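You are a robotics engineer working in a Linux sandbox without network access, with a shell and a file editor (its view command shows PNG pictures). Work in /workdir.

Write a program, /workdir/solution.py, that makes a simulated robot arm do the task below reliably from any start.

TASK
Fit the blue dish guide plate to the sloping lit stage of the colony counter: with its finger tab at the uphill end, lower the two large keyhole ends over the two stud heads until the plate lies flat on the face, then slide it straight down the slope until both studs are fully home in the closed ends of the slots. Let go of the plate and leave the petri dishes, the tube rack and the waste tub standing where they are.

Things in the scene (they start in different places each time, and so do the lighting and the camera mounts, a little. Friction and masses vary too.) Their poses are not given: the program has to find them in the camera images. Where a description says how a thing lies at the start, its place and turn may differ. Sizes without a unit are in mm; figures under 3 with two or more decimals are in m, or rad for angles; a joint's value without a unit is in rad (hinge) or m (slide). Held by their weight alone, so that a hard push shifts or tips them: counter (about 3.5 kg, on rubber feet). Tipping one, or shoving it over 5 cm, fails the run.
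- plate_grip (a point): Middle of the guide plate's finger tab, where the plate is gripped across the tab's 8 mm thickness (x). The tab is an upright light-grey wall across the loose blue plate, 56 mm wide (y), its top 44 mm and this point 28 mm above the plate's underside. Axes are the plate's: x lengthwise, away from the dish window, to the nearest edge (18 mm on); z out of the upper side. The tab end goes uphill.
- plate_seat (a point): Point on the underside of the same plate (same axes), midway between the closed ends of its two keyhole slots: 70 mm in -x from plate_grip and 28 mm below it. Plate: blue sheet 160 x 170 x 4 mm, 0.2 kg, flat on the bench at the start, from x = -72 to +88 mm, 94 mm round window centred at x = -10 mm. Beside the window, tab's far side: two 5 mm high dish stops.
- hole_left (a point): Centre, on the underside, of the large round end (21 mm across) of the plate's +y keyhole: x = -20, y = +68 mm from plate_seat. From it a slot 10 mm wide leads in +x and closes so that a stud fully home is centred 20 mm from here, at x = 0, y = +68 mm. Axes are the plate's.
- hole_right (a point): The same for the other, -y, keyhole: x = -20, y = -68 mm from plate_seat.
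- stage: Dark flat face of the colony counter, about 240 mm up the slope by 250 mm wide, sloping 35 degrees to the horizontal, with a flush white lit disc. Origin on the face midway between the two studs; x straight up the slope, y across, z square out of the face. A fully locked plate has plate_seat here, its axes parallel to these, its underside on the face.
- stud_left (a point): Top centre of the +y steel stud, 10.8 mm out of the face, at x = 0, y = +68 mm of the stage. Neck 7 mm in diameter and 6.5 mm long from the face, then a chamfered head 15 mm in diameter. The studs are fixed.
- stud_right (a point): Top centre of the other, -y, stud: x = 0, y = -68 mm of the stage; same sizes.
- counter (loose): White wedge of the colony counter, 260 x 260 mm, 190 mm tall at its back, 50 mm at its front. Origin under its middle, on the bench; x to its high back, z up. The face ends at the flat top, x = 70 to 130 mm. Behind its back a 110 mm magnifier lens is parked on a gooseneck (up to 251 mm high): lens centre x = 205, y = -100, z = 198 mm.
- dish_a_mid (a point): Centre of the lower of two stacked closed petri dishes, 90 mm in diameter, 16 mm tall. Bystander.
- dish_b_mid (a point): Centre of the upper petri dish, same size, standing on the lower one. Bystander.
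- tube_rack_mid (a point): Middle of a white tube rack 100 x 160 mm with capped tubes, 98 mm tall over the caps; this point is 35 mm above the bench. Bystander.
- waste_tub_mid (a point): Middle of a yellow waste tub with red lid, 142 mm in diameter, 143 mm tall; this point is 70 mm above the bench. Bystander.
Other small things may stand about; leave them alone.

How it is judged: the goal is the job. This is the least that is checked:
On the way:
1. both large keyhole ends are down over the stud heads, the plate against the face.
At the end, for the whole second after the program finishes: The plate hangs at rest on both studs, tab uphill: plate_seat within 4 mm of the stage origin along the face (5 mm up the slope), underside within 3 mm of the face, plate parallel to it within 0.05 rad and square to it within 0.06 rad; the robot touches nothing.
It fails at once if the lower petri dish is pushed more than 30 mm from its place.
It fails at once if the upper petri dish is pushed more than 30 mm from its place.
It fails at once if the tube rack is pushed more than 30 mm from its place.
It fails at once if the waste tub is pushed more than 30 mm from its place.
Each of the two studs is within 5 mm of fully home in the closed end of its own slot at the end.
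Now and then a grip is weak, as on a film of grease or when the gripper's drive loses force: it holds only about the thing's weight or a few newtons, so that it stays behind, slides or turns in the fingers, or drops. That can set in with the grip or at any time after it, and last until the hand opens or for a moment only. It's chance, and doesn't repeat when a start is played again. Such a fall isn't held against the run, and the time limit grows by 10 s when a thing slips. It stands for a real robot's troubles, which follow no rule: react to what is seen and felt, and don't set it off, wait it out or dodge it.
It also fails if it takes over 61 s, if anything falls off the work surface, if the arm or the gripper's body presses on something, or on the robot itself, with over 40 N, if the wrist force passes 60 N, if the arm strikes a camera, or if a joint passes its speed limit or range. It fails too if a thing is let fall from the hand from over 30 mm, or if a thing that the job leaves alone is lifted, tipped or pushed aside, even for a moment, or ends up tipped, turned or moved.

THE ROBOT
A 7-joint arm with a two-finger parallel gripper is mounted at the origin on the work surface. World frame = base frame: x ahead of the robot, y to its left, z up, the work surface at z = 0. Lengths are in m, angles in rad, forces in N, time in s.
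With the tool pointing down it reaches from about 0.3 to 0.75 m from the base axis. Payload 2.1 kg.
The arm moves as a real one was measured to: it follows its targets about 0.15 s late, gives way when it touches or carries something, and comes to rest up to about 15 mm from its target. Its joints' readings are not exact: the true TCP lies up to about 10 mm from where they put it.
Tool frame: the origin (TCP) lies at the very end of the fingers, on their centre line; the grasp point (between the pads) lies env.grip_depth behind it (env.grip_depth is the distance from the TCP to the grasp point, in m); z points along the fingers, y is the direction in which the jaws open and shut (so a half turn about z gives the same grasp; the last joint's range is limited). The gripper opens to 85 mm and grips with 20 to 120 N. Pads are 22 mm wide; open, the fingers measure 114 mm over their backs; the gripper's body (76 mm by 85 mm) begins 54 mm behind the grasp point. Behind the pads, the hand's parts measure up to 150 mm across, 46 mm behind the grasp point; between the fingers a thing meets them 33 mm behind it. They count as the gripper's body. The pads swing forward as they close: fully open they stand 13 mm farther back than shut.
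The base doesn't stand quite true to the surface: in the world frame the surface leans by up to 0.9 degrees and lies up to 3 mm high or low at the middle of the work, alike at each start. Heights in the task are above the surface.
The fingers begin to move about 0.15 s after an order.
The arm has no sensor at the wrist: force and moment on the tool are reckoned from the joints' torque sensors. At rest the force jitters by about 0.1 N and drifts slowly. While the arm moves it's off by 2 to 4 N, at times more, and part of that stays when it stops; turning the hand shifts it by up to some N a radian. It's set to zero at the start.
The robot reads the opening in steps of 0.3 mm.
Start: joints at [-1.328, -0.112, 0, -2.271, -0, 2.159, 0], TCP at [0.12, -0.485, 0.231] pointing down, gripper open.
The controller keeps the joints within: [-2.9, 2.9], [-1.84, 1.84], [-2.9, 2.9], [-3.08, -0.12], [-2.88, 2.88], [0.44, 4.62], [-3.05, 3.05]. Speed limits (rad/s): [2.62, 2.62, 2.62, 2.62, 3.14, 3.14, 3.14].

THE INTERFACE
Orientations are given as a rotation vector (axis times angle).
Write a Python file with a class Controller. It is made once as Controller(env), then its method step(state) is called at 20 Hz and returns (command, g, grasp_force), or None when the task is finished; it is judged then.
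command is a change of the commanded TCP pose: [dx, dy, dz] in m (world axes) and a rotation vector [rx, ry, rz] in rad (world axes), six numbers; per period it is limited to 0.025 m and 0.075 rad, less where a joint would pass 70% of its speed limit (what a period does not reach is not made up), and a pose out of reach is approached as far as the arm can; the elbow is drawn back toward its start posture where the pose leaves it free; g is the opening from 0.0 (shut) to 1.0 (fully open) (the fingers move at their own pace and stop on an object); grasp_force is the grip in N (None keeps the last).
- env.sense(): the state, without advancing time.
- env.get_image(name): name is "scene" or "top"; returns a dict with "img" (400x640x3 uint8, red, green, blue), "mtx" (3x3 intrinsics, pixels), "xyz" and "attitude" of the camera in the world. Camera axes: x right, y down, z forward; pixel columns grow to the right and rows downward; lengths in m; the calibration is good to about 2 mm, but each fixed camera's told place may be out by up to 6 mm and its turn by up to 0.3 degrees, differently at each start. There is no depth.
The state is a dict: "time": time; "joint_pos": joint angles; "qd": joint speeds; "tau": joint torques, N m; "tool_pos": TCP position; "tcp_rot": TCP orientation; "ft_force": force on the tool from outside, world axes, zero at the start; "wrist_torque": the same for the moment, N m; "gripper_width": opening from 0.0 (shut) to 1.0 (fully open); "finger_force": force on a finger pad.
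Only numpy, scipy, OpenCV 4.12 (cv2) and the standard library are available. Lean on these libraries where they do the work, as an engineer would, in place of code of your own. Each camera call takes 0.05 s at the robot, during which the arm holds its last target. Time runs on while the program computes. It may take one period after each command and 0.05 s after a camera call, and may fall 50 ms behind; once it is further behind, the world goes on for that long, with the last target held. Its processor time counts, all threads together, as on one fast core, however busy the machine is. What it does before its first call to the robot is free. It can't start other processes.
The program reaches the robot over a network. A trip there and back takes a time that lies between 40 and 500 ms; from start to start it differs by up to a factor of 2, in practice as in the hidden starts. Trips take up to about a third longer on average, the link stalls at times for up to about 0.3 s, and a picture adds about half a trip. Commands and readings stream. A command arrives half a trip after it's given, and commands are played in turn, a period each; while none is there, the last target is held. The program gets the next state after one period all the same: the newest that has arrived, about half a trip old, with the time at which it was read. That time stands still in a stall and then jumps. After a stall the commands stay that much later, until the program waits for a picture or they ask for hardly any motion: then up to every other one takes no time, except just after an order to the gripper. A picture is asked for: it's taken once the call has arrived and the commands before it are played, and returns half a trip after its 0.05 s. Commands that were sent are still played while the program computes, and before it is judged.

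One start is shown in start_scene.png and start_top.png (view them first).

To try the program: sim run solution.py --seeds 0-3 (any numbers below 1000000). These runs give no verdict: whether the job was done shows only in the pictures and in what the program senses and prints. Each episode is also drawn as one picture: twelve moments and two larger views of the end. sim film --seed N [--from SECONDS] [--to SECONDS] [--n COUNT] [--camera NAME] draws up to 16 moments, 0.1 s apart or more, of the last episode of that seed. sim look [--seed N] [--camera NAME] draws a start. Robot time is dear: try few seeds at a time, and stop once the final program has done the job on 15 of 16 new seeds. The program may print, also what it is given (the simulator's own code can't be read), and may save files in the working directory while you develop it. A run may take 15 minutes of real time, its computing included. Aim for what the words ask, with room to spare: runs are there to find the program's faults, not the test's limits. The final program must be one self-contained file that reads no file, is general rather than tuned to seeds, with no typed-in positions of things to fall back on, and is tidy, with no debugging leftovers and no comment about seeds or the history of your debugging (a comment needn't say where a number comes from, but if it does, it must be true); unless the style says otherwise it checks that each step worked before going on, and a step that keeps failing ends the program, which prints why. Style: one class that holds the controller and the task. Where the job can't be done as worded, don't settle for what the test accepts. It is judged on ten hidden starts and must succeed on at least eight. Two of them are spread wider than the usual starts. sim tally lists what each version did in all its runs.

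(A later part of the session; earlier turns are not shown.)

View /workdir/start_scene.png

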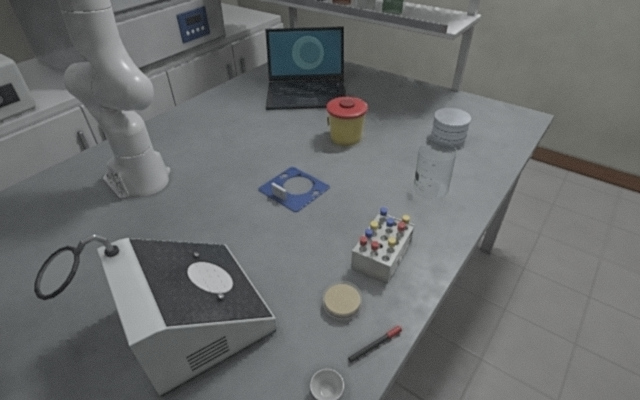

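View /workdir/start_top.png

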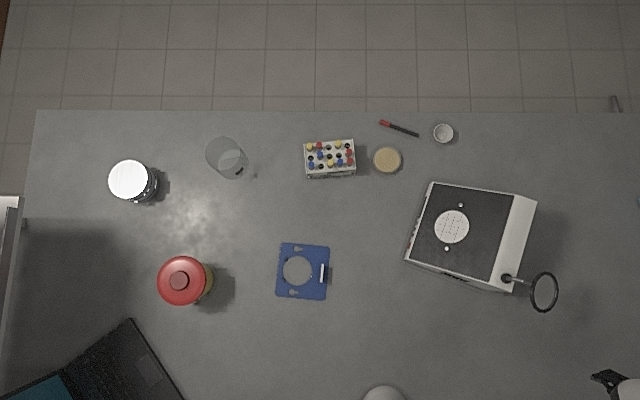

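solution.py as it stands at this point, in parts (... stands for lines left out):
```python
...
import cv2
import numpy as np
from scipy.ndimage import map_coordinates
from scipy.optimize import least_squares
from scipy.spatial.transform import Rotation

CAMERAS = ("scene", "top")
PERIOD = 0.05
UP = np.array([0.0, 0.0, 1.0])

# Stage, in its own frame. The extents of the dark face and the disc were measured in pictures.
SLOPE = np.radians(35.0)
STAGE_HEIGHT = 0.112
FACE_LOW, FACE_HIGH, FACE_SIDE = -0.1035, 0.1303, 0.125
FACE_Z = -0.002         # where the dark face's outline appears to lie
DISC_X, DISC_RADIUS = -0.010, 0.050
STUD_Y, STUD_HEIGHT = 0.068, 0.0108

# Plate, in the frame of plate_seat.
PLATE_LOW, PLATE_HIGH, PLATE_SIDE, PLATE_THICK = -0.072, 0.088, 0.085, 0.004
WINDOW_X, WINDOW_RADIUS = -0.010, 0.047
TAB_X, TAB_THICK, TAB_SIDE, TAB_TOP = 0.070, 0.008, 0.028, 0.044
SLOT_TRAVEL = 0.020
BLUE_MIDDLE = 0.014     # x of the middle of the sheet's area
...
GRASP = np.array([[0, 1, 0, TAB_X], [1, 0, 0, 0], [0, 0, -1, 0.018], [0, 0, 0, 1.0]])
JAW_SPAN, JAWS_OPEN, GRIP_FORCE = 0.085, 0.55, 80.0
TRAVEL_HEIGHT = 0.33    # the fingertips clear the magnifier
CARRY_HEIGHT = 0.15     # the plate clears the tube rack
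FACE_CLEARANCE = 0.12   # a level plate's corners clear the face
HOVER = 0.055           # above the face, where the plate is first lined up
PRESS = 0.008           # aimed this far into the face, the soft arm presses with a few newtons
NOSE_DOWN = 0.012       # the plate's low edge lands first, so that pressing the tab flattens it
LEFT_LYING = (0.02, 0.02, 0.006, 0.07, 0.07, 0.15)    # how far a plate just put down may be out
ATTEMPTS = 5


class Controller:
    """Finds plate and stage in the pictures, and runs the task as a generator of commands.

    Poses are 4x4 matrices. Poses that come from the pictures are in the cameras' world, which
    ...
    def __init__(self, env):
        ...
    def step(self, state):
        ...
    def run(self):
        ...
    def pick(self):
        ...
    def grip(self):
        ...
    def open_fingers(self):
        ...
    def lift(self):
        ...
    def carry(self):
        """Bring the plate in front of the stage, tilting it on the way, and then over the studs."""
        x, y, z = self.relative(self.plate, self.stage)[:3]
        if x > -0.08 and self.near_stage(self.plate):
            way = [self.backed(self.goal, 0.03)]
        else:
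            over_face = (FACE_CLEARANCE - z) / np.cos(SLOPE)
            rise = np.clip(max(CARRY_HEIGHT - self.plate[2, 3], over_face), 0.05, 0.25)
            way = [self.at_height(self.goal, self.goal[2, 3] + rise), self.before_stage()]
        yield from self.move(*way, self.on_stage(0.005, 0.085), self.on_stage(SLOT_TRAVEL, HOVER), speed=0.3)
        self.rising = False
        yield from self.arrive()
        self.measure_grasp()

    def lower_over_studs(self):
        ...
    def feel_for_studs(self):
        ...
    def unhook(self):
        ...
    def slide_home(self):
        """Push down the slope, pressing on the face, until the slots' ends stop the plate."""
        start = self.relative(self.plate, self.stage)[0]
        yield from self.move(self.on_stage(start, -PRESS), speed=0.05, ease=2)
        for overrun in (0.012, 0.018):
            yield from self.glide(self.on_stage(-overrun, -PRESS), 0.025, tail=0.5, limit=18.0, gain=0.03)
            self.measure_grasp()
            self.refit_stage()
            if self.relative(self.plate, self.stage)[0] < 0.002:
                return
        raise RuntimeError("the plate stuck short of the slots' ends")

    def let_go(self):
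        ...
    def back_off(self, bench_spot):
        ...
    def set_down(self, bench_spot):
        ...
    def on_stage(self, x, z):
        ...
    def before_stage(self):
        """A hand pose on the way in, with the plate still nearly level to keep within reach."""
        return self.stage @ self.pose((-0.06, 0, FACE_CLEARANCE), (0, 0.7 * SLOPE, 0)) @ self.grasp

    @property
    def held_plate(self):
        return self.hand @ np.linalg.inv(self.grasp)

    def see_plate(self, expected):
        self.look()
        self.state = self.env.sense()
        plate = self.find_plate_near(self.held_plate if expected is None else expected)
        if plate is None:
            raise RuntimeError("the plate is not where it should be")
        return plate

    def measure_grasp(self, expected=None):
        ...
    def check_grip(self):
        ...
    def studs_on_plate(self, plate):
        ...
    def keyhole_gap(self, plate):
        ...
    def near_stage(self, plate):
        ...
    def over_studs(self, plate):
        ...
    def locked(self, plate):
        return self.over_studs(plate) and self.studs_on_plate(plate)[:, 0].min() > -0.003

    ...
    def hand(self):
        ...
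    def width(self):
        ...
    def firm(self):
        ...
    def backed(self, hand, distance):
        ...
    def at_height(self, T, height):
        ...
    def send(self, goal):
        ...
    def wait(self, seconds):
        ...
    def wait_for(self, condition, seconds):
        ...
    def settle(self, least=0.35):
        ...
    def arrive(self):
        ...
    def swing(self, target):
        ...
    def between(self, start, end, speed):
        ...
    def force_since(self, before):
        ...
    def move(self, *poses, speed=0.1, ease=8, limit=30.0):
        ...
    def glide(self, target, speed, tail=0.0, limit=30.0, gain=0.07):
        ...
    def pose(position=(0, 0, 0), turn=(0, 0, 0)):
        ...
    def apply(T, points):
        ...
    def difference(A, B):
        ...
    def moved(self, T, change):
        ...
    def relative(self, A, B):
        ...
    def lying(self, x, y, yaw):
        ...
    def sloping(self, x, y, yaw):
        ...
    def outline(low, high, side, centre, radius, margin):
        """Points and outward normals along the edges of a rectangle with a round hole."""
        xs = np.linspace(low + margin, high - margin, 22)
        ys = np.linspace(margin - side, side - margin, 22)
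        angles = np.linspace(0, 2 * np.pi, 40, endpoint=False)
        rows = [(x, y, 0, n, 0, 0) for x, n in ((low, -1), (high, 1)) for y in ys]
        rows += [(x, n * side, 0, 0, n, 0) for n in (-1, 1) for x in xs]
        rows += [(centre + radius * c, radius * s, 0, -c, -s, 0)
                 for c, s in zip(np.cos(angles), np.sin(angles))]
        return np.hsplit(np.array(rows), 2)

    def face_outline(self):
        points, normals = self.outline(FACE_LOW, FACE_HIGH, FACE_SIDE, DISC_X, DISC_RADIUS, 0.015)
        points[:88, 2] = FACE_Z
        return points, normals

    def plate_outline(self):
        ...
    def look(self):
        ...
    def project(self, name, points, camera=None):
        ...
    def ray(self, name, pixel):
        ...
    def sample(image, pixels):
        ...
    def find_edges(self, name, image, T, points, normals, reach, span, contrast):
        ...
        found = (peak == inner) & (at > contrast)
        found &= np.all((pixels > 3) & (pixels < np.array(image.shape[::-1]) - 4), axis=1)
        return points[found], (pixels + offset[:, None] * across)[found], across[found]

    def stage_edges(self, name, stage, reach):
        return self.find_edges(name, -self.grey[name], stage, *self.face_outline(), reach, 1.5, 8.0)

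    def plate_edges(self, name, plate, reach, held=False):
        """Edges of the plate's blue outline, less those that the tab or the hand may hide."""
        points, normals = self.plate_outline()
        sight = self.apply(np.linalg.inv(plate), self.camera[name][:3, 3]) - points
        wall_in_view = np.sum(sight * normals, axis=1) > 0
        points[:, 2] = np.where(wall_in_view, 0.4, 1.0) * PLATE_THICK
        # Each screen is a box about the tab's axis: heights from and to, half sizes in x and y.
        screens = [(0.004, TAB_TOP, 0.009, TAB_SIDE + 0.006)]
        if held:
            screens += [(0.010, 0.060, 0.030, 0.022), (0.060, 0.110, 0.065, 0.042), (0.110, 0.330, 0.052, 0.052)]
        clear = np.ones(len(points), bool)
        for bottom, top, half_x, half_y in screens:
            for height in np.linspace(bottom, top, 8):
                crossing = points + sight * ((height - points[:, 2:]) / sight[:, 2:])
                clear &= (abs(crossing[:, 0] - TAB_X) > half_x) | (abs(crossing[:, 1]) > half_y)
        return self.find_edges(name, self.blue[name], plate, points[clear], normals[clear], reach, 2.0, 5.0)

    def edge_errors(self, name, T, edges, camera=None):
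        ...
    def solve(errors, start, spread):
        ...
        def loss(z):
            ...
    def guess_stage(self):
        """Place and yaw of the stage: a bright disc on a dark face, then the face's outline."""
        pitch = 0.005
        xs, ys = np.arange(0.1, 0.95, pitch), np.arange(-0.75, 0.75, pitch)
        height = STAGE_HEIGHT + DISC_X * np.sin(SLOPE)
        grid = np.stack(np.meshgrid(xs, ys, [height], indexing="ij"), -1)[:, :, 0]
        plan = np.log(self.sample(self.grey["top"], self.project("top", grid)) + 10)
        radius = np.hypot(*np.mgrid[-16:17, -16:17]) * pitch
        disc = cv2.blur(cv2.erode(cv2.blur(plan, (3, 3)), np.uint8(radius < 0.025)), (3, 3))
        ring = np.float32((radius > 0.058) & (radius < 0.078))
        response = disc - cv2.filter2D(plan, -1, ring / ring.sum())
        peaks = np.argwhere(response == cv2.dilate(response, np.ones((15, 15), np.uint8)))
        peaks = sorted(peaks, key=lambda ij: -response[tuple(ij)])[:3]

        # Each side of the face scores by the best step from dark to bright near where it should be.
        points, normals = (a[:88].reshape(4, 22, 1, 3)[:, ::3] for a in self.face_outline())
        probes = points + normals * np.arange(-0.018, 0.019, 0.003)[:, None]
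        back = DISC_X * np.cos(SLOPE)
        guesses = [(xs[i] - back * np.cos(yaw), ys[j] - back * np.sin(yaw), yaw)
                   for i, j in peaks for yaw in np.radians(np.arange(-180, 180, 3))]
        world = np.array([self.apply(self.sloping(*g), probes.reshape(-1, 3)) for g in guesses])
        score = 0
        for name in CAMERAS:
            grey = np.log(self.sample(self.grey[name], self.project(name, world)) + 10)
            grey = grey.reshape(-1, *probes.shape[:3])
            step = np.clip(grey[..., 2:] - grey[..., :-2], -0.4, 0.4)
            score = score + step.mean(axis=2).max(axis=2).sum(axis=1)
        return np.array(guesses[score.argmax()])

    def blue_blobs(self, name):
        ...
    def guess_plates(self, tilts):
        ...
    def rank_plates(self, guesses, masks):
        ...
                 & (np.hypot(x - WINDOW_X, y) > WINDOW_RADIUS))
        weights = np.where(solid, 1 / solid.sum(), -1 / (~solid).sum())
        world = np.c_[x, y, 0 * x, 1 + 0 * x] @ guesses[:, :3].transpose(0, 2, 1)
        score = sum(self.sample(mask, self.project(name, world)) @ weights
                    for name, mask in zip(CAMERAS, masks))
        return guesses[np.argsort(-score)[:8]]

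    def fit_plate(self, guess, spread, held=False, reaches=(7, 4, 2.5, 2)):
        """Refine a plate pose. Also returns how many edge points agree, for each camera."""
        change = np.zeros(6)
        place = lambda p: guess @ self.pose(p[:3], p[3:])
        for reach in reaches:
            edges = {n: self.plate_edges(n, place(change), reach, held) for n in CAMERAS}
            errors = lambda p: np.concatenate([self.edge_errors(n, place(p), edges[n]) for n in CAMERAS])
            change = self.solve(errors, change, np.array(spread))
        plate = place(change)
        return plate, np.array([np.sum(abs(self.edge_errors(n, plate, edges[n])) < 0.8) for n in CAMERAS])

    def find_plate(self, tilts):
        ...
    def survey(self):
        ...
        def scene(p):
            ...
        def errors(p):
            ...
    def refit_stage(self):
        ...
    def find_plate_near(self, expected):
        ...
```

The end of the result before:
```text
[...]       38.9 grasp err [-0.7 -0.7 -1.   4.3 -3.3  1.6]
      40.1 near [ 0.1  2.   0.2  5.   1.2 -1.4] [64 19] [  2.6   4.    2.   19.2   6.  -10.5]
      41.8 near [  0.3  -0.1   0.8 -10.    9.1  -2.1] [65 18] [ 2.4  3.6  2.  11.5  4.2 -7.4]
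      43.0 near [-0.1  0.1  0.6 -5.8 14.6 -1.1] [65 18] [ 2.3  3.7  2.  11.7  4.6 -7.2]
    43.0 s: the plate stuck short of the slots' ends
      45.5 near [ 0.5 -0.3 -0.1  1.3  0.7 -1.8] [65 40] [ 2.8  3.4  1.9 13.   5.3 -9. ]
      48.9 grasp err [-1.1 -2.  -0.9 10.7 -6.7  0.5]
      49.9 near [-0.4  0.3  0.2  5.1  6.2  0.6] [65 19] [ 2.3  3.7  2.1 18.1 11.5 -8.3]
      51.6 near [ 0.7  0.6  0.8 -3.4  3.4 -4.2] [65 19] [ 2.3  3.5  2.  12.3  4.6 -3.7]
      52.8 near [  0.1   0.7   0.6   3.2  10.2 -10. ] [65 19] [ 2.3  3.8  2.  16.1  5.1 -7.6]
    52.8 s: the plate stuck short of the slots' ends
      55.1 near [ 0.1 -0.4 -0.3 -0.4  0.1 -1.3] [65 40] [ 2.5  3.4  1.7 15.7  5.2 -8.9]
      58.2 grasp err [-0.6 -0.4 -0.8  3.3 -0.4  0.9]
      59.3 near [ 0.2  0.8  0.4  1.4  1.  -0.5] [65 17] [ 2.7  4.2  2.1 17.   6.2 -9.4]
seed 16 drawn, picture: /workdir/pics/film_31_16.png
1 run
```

```bash
cd /workdir; python3 - <<'E'
s=open('solution.py').read()
def rep(a,b):
    global s
    assert s.count(a)==1,(a,s.count(a));s=s.replace(a,b)
rep("STUD_Y, STUD_HEIGHT = 0.068, 0.0108","STUD_Y = 0.068")
rep("UP = np.array([0.0, 0.0, 1.0])\n","UP = np.array([0.0, 0.0, 1.0])\nSIDE_POINTS = 22        # edge points along each side of an outline\n")
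rep("ATTEMPTS = 5","HOME = 0.0035           # how far from its slot's end a stud may appear, the pictures' error included\nATTEMPTS = 5")
rep("x, y, z = self.relative(self.plate, self.stage)[:3]","x, _, z = self.relative(self.plate, self.stage)[:3]")
rep('''            if self.relative(self.plate, self.stage)[0] < 0.002:
                return
        raise RuntimeError("the plate stuck short of the slots' ends")
''','''            if self.relative(self.plate, self.stage)[0] < 0.002:
                return
        if not self.locked(self.plate):
            raise RuntimeError("the plate stuck short of the slots' ends")
''')
rep("[:, 0].min() > -0.003","[:, 0].min() > -HOME")
rep("held=False, reaches=(7, 4, 2.5, 2)):","held=False):");rep("for reach in reaches:","for reach in (7, 4, 2.5, 2):")
s=s.replace("margin, 22)","margin, SIDE_POINTS)")
rep("points[:88, 2]","points[:4 * SIDE_POINTS, 2]")
rep("(a[:88].reshape(4, 22, 1, 3)[:, ::3] for a in self.face_outline())","(a[:4 * SIDE_POINTS].reshape(4, -1, 1, 3)[:, ::3] for a in self.face_outline())")
rep('''    def see_plate(self, expected):
''','''    def see_plate(self, expected):
        """Look for the plate near a pose, or, given None, where the hand should be holding it."""
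''')
open('solution.py','w').write(s)
E
sed -n 308,530p solution.py; sim run solution.py --seeds 100-107
```

```text
    def check_grip(self):
        if self.holding and self.width < TAB_THICK / 3:
            raise RuntimeError("the plate has left the fingers")

    def studs_on_plate(self, plate):
        """The feet of the two studs, in the plate's frame."""
        return self.apply(np.linalg.inv(plate) @ self.stage, [(0, STUD_Y, 0), (0, -STUD_Y, 0)])

    def keyhole_gap(self, plate):
        return -self.studs_on_plate(plate)[:, 2].min()

    def near_stage(self, plate):
        return np.linalg.norm(self.relative(plate, self.stage)[:3]) < 0.15

    def over_studs(self, plate):
        """Whether each stud stands in its own keyhole, with the plate down on the face."""
        x, y, z = (self.studs_on_plate(plate) - [(0, STUD_Y, 0), (0, -STUD_Y, 0)]).T
        return bool(np.all((x < 0.006) & (x > -SLOT_TRAVEL - 0.007) & (abs(y) < 0.006) & (abs(z) < 0.0055)))

    def locked(self, plate):
        return self.over_studs(plate) and self.studs_on_plate(plate)[:, 0].min() > -HOME

    # ------------------------------------------------------------------ motion

    @property
    def hand(self):
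        return self.pose(self.state["tool_pos"], self.state["tcp_rot"])

    @property
    def width(self):
        return self.state["gripper_width"] * JAW_SPAN

    @property
    def firm(self):
        return self.state["finger_force"] > 0.6 * GRIP_FORCE

    def backed(self, hand, distance):
        return hand @ self.pose((0, 0, -distance))

    def at_height(self, T, height):
        return self.pose((0, 0, height - T[2, 3])) @ T

    def send(self, goal):
        """This period's command towards the goal."""
        self.goal = goal
        change = self.difference(self.moved(goal, -self.trim if self.rising else self.trim), self.sent)
        change /= max(1.0, np.linalg.norm(change[:3]) / 0.024, np.linalg.norm(change[3:]) / 0.07)
        self.sent = self.moved(self.sent, change)
        return change, self.opening, GRIP_FORCE

    def wait(self, seconds):
        yield from self.wait_for(lambda: False, seconds)

    def wait_for(self, condition, seconds):
        end = self.state["time"] + seconds
        while self.state["time"] < end and not condition():
            yield self.send(self.goal)
            self.check_grip()

    def settle(self, least=0.35):
        yield from self.wait(least)
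        yield from self.wait_for(lambda: np.abs(self.state["qd"]).max() < 0.04, 0.8)

    def arrive(self):
        """Settle after a long move, and make up for it if the arm has fallen well short."""
        yield from self.settle(0.3)
        error = self.difference(self.goal, self.hand)
        if np.linalg.norm(error[:3]) > 0.018 or np.linalg.norm(error[3:]) > 0.08:
            yield from self.settle(0.5)
            self.sent = self.moved(self.sent, self.difference(self.hand, self.goal))
            yield from self.settle(0.5)

    def swing(self, target):
        """Poses that lead round the base, at travel height, to above the target."""
        ends = [self.at_height(T, max(TRAVEL_HEIGHT, T[2, 3])) for T in (self.goal, target)]
        bearings = [np.arctan2(T[1, 3], T[0, 3]) for T in ends]
        first, last = (self.pose(turn=-b * UP) @ T for b, T in zip(bearings, ends))
        count = 1 + int(abs(bearings[1] - bearings[0]) / 0.25)
        return [self.pose(turn=np.interp(s, (0, 1), bearings) * UP)
                @ self.moved(first, s * self.difference(last, first)) for s in np.linspace(0, 1, count + 1)]

    def between(self, start, end, speed):
        """One pose for each period of a straight move."""
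        change = self.difference(end, start)
        seconds = max(np.linalg.norm(change[:3]) / speed, np.linalg.norm(change[3:]) / 0.9)
        count = max(1, int(np.ceil(seconds / PERIOD)))
        return [self.moved(start, change * k / count) for k in range(1, count + 1)]

    def force_since(self, before):
        return np.linalg.norm(self.state["ft_force"] - before)

    def move(self, *poses, speed=0.1, ease=8, limit=30.0):
        """Move through the poses, with start, corners and stop rounded over `ease` periods."""
        path = [self.goal] * (ease - 1)
        for pose in poses:
            path += self.between(path[-1], pose, speed)
        path = np.array(path + [path[-1]] * (ease - 1))
        force = np.array(self.state["ft_force"])
        for k in range(len(path) - ease + 1):
            mean = path[k:k + ease].mean(axis=0)
            mean[:3, :3] = Rotation.from_matrix(path[k:k + ease, :3, :3]).mean().as_matrix()
            yield self.send(mean)
            self.check_grip()
            if self.force_since(force) > limit:
                self.goal = self.hand
                raise RuntimeError("the hand met something on its way")

    def glide(self, target, speed, tail=0.0, limit=30.0, gain=0.07):
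        """A slow straight move that steers out sideways errors, and stops short at a force.

        The joints stick when at rest, so the fine trim is learnt here, while they slide.
        With the plate in hand it is the point between the keyholes that is steered.
        """
        way = self.difference(target, self.goal)[:3]
        way /= max(np.linalg.norm(way), 1e-9)
        steered = np.linalg.inv(self.grasp) @ self.pose((-SLOT_TRAVEL, 0, 0)) if self.holding else np.eye(4)
        force = np.array(self.state["ft_force"])
        for pose in self.between(self.goal, target, speed):
            read_at = self.state["time"]
            yield self.send(pose)
            self.check_grip()
            if self.force_since(force) > limit:
                break
            if self.state["time"] > read_at:
                error = self.difference(pose @ steered, self.hand @ steered)
                for free in (way, pose[:3, 2]):
                    error[:3] -= free * (error[:3] @ free)
                self.trim += gain * error
        if tail:
            yield from self.settle(tail)

    # ------------------------------------------------------------------ geometry

    @staticmethod
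    def pose(position=(0, 0, 0), turn=(0, 0, 0)):
        T = np.eye(4)
        T[:3, :3] = cv2.Rodrigues(np.array(turn, float))[0]
        T[:3, 3] = position
        return T

    @staticmethod
    def apply(T, points):
        return np.asarray(points) @ T[:3, :3].T + T[:3, 3]

    @staticmethod
    def difference(A, B):
        """The shift and turn, in world axes, that take pose B to pose A."""
        turn = Rotation.from_matrix(A[:3, :3] @ B[:3, :3].T).as_rotvec()
        return np.r_[A[:3, 3] - B[:3, 3], turn]

    def moved(self, T, change):
        """Pose T after a shift and a turn about its own origin, both in world axes."""
        out = self.pose(T[:3, 3] + change[:3], change[3:])
        out[:3, :3] = out[:3, :3] @ T[:3, :3]
        return out

    def relative(self, A, B):
        """Shift and turn of pose A in the axes of pose B."""
        return self.difference(np.linalg.inv(B) @ A, np.eye(4))

    def lying(self, x, y, yaw):
        return self.pose((x, y, 0), (0, 0, yaw))

    def sloping(self, x, y, yaw):
        return self.lying(x, y, yaw) @ self.pose((0, 0, STAGE_HEIGHT), (0, -SLOPE, 0))

    @staticmethod
    def outline(low, high, side, centre, radius, margin):
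        """Points and outward normals along the edges of a rectangle with a round hole."""
        xs = np.linspace(low + margin, high - margin, SIDE_POINTS)
        ys = np.linspace(margin - side, side - margin, SIDE_POINTS)
        angles = np.linspace(0, 2 * np.pi, 40, endpoint=False)
        rows = [(x, y, 0, n, 0, 0) for x, n in ((low, -1), (high, 1)) for y in ys]
        rows += [(x, n * side, 0, 0, n, 0) for n in (-1, 1) for x in xs]
        rows += [(centre + radius * c, radius * s, 0, -c, -s, 0)
                 for c, s in zip(np.cos(angles), np.sin(angles))]
        return np.hsplit(np.array(rows), 2)

    def face_outline(self):
        points, normals = self.outline(FACE_LOW, FACE_HIGH, FACE_SIDE, DISC_X, DISC_RADIUS, 0.015)
        points[:4 * SIDE_POINTS, 2] = FACE_Z
        return points, normals

    def plate_outline(self):
        """The plate's edges, less the parts where keyholes or dish stops blur into them."""
        points, normals = self.outline(PLATE_LOW, PLATE_HIGH, PLATE_SIDE, WINDOW_X, WINDOW_RADIUS, 0.014)
        x, y = points[:, 0], abs(points[:, 1])
        keyhole = (y > STUD_Y) & (abs(x + 0.017) < 0.021)
        stop = np.hypot(x + 0.047, y - 0.029) < 0.012
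        return points[~keyhole & ~stop], normals[~keyhole & ~stop]

    # ------------------------------------------------------------------ pictures

    def look(self):
        """Take a picture with each camera and keep its brightness and its blueness."""
        for name in CAMERAS:
            shot = self.env.get_image(name)
            image = shot["img"].astype(np.float32)
            self.mtx[name] = np.array(shot["mtx"])
            self.camera.setdefault(name, self.pose(shot["xyz"], shot["attitude"]))
            self.grey[name] = image @ np.float32([0.299, 0.587, 0.114])
            self.blue[name] = image[..., 2] - 0.6 * image[..., 0] - 0.4 * image[..., 1]

    def project(self, name, points, camera=None):
        camera = self.camera[name] if camera is None else camera
        local = (points - camera[:3, 3]) @ camera[:3, :3]
        mtx = self.mtx[name]
        return local[..., :2] / local[..., 2:] * np.diag(mtx)[:2] + mtx[:2, 2]

    def ray(self, name, pixel):
        ray = self.camera[name][:3, :3] @ np.linalg.solve(self.mtx[name], [*pixel, 1.0])
        return ray / np.linalg.norm(ray)

    @staticmethod
    def sample(image, pixels):
        return map_coordinates(image, [pixels[..., 1], pixels[..., 0]], order=1, mode="nearest")

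    def find_edges(self, name, image, T, points, normals, reach, span, contrast):
        """Search across each model edge for the place where the image falls off outwards.

        Returns the model points that have such an edge, its pixels and its normals in the image.
        """
        pixels = self.project(name, self.apply(T, points))
seed 100: ran (23.33 s, 0.51 s of it while the program computed)
  peaks (forces smoothed over 0.04 s; joint_speed as a share of its limit): {'wrist_N': 12.86, 'joint_speed': 0.33}
  printed:
    Done: the plate hangs on both studs, seen 1.1 mm from home.
seed 101: ran (24.02 s, 0.08 s of it while the program computed)
  peaks (forces smoothed over 0.04 s; joint_speed as a share of its limit): {'wrist_N': 11.67, 'joint_speed': 0.3}
  printed:
    Done: the plate hangs on both studs, seen 1.5 mm from home.
seed 102: ran (23.95 s, 0.27 s of it while the program computed)
  peaks (forces smoothed over 0.04 s; joint_speed as a share of its limit): {'wrist_N': 12.17, 'joint_speed': 0.36}
  printed:
    Done: the plate hangs on both studs, seen 0.9 mm from home.
seed 103: ran (22.37 s, 0.19 s of it while the program computed)
  peaks (forces smoothed over 0.04 s; joint_speed as a share of its limit): {'wrist_N': 10.13, 'joint_speed': 0.33}
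  printed:
    Done: the plate hangs on both studs, seen 1.3 mm from home.
seed 104: ran (23.49 s, 0.27 s of it while the program computed)
  peaks (forces smoothed over 0.04 s; joint_speed as a share of its limit): {'wrist_N': 11.11, 'joint_speed': 0.3}
  printed:
    Done: the plate hangs on both studs, seen 1.5 mm from home.
seed 105: ran (23.73 s, 0.37 s of it while the program computed)
  peaks (forces smoothed over 0.04 s; joint_speed as a share of its limit): {'wrist_N': 10.53, 'joint_speed': 0.37}
  printed:
    Done: the plate hangs on both studs, seen 1.2 mm from home.
seed 106: ran (23.28 s, 0.32 s of it while the program computed)
  peaks (forces smoothed over 0.04 s; joint_speed as a share of its limit): {'wrist_N': 11.45, 'joint_speed': 0.3}
  printed:
    Done: the plate hangs on both studs, seen 1.1 mm from home.
seed 107: ran (23.13 s, 0.51 s of it while the program computed)
  peaks (forces smoothed over 0.04 s; joint_speed as a share of its limit): {'wrist_N': 9.03, 'joint_speed': 0.34}
  printed:
    Done: the plate hangs on both studs, seen 0.4 mm from home.
seed 100 drawn, picture: /workdir/pics/film_39_100.png
seed 101 drawn, picture: /workdir/pics/film_39_101.png
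seed 102 drawn, picture: /workdir/pics/film_39_102.png
seed 103 drawn, picture: /workdir/pics/film_39_103.png
seed 104 drawn, picture: /workdir/pics/film_39_104.png
seed 105 drawn, picture: /workdir/pics/film_39_105.png
seed 106 drawn, picture: /workdir/pics/film_39_106.png
seed 107 drawn, picture: /workdir/pics/film_39_107.png
8 run
```

```bash
cd /workdir; sim run solution.py --seeds 108-115 | grep -v drawn; python3 - <<'E'
import cv2,glob,numpy as np
T=[];F=[]
for s in range(100,116):
    im=cv2.imread(glob.glob(f'pics/film_*_{s}.png')[0])
    t=cv2.resize(im[895:1115,670:920],None,fx=1.9,fy=1.9,interpolation=cv2.INTER_CUBIC);cv2.putText(t,str(s),(5,25),0,.8,(0,255,0),2);T.append(t)
    a=im[:225,:300].astype(int);b=im[450:675,900:1200].astype(int)
    F.append(np.hstack([((a+b)//2).astype('u1'),np.clip(abs(a-b)*3,0,255).astype('u1')]))
cv2.imwrite('a.png',np.vstack([np.hstack(T[i:i+4]) for i in range(0,16,4)]))
F+=[0*F[0]]*2
cv2.imwrite('b.png',np.vstack([np.hstack(F[i:i+3]) for i in range(0,18,3)]))
E
sim tally
```

View /workdir/a.png

View /workdir/b.png

```text
seed 108: ran (22.88 s, 0.06 s of it while the program computed)
  peaks (forces smoothed over 0.04 s; joint_speed as a share of its limit): {'wrist_N': 10.3, 'joint_speed': 0.32}
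  printed:
    Done: the plate hangs on both studs, seen 1.0 mm from home.
seed 109: ran (23.12 s, 0.34 s of it while the program computed)
  peaks (forces smoothed over 0.04 s; joint_speed as a share of its limit): {'wrist_N': 12.73, 'joint_speed': 0.31}
  printed:
    Done: the plate hangs on both studs, seen 1.6 mm from home.
seed 110: ran (23.57 s, 0.33 s of it while the program computed)
  peaks (forces smoothed over 0.04 s; joint_speed as a share of its limit): {'wrist_N': 13.18, 'joint_speed': 0.3}
  printed:
    Done: the plate hangs on both studs, seen 1.3 mm from home.
seed 111: ran (24.12 s)
  peaks (forces smoothed over 0.04 s; joint_speed as a share of its limit): {'wrist_N': 11.97, 'joint_speed': 0.36}
  printed:
    Done: the plate hangs on both studs, seen 2.4 mm from home.
seed 112: ran (23.1 s, 0.13 s of it while the program computed)
  peaks (forces smoothed over 0.04 s; joint_speed as a share of its limit): {'wrist_N': 11.3, 'joint_speed': 0.39}
  printed:
    Done: the plate hangs on both studs, seen 0.8 mm from home.
seed 113: ran (26.22 s, 0.51 s of it while the program computed)
  peaks (forces smoothed over 0.04 s; joint_speed as a share of its limit): {'wrist_N': 11.92, 'joint_speed': 0.3}
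  printed:
    8.9 s: the grip is weak
    Done: the plate hangs on both studs, seen 1.2 mm from home.
seed 114: ran (25.03 s, 0.33 s of it while the program computed)
  peaks (forces smoothed over 0.04 s; joint_speed as a share of its limit): {'wrist_N': 11.3, 'joint_speed': 0.35}
  printed:
    Done: the plate hangs on both studs, seen 1.0 mm from home.
seed 115: ran (23.08 s, 0.14 s of it while the program computed)
  peaks (forces smoothed over 0.04 s; joint_speed as a share of its limit): {'wrist_N': 10.75, 'joint_speed': 0.34}
  printed:
    Done: the plate hangs on both studs, seen 0.8 mm from home.
8 run
versions 1-5: 20 runs
version 6, exp.py: 1 runs, on seeds 3; peak wrist force 10 N, highest fall 22 mm, largest shift of a thing to be left alone 0 mm
version 7, exp.py: 1 runs, on seeds 10; peak wrist force 11 N, highest fall 1 mm, largest shift of a thing to be left alone 0 mm
version 8, exp.py: 1 runs, on seeds 9; peak wrist force 20 N, highest fall 0 mm, largest shift of a thing to be left alone 0 mm
version 9, exp.py: 1 runs, on seeds 13; peak wrist force 24 N, highest fall 1 mm, largest shift of a thing to be left alone 0 mm
version 10, exp.py: 1 runs, on seeds 14; peak wrist force 13 N, highest fall 0 mm, largest shift of a thing to be left alone 0 mm
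version 11, exp.py: 1 runs, on seeds 15; peak wrist force 9 N, highest fall 0 mm, largest shift of a thing to be left alone 0 mm
version 12, exp.py: 1 runs, on seeds 14; peak wrist force 13 N, highest fall 0 mm, largest shift of a thing to be left alone 0 mm
version 13, exp.py: 1 runs, on seeds 16; peak wrist force 23 N, highest fall 0 mm, largest shift of a thing to be left alone 0 mm
version 14, exp.py: 1 runs, on seeds 17; peak wrist force 13 N, highest fall 0 mm, largest shift of a thing to be left alone 0 mm
version 15, exp.py: 1 runs, on seeds 18; peak wrist force 12 N, highest fall 30 mm, largest shift of a thing to be left alone 78 mm
version 16, exp.py: 1 runs, on seeds 16; peak wrist force 21 N, highest fall 0 mm, largest shift of a thing to be left alone 0 mm
version 17, solution.py as it stands: 16 runs, on seeds 100-115; peak wrist force 13 N, highest fall 0 mm, largest shift of a thing to be left alone 0 mm
```

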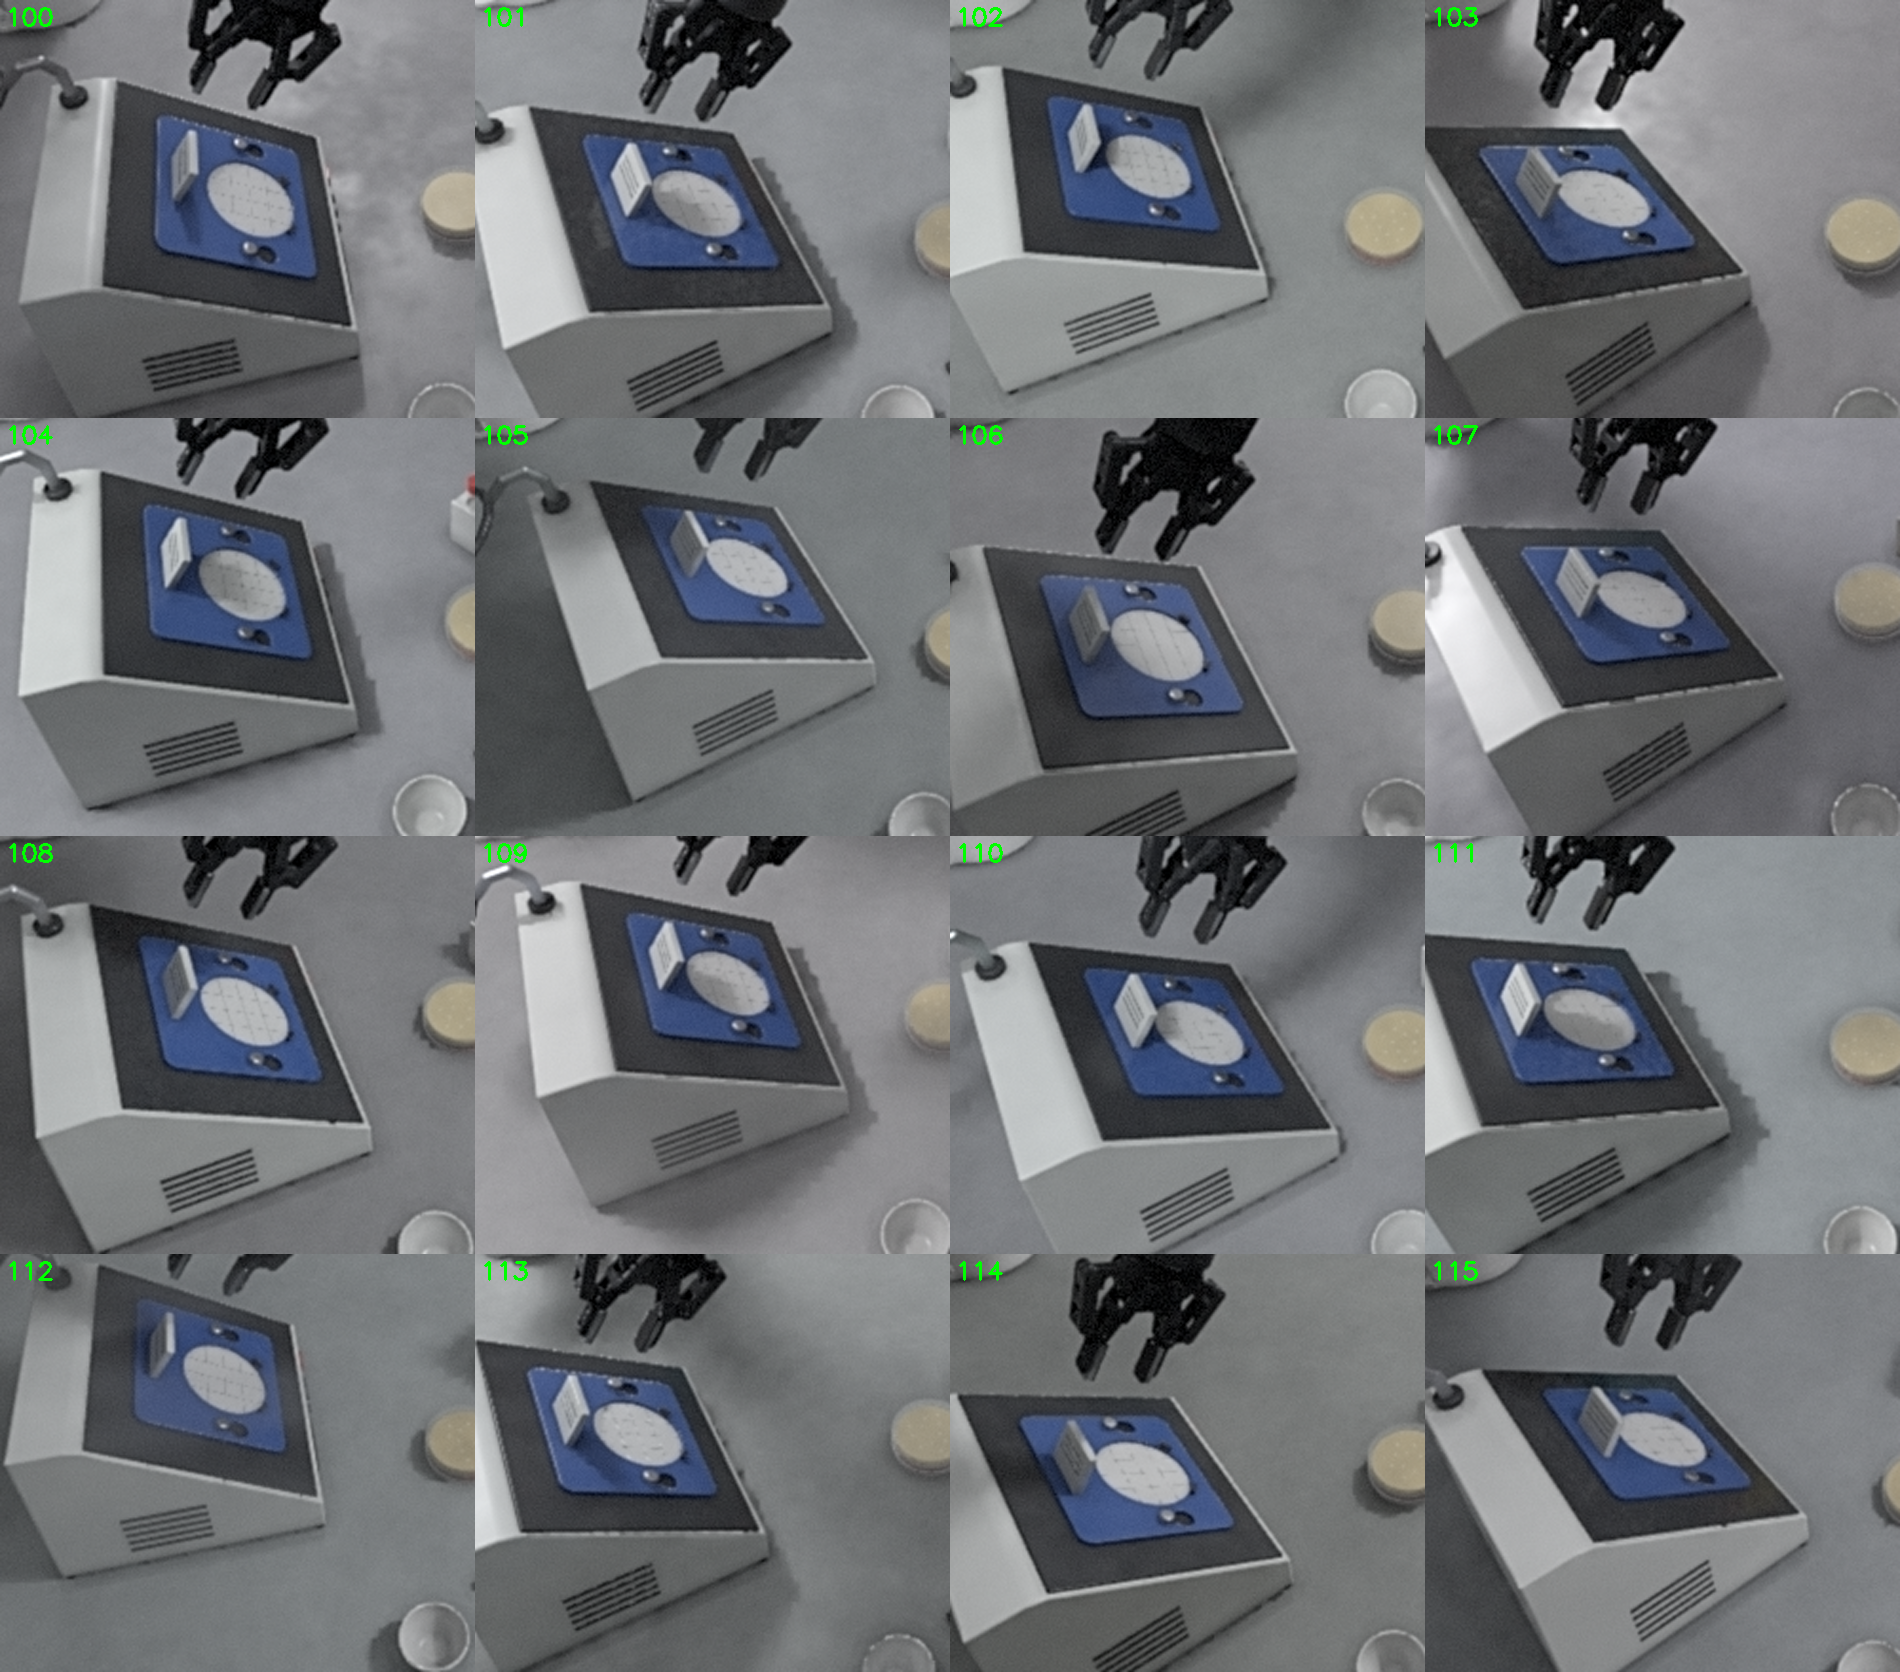

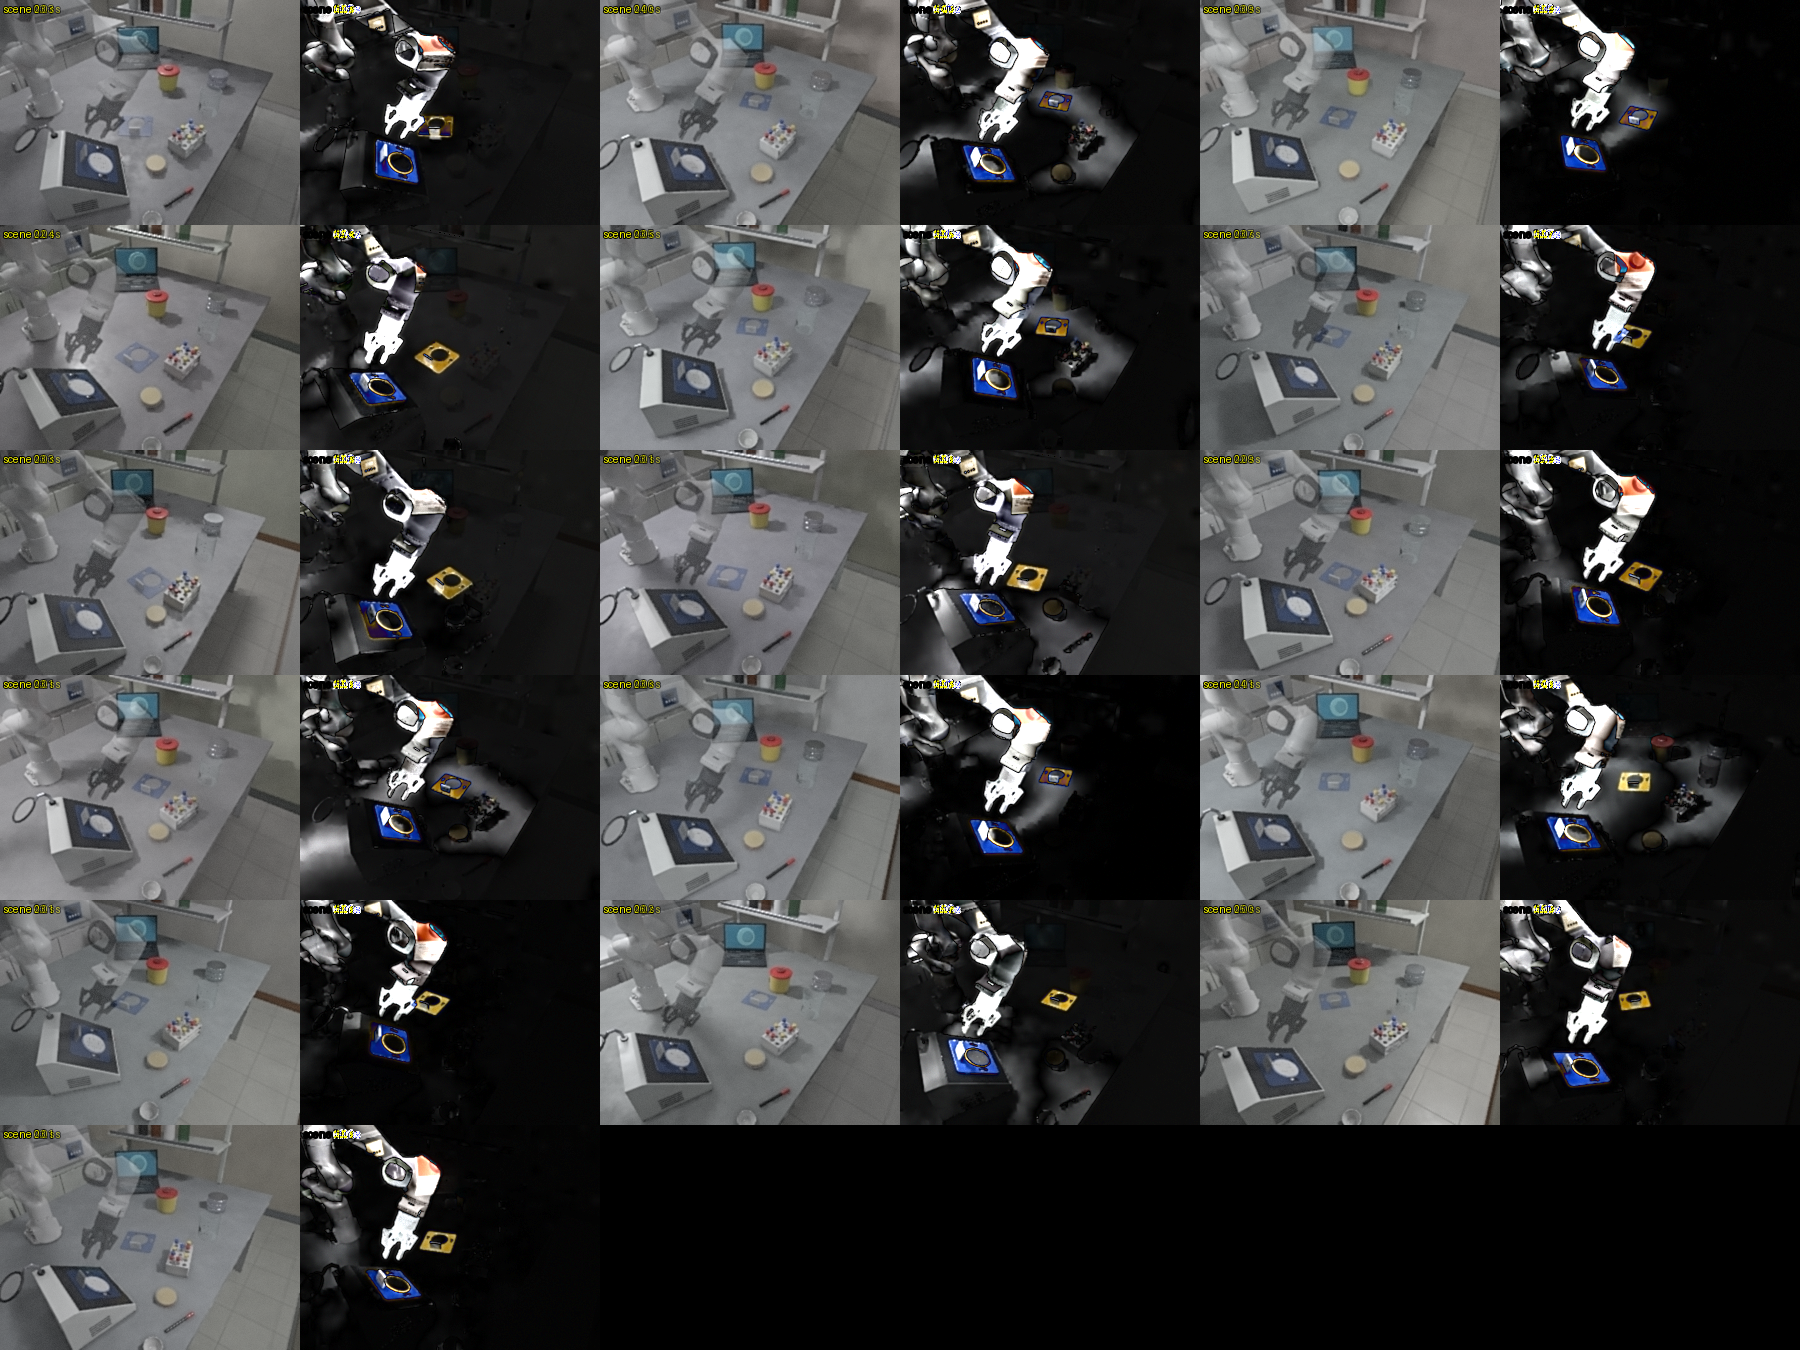

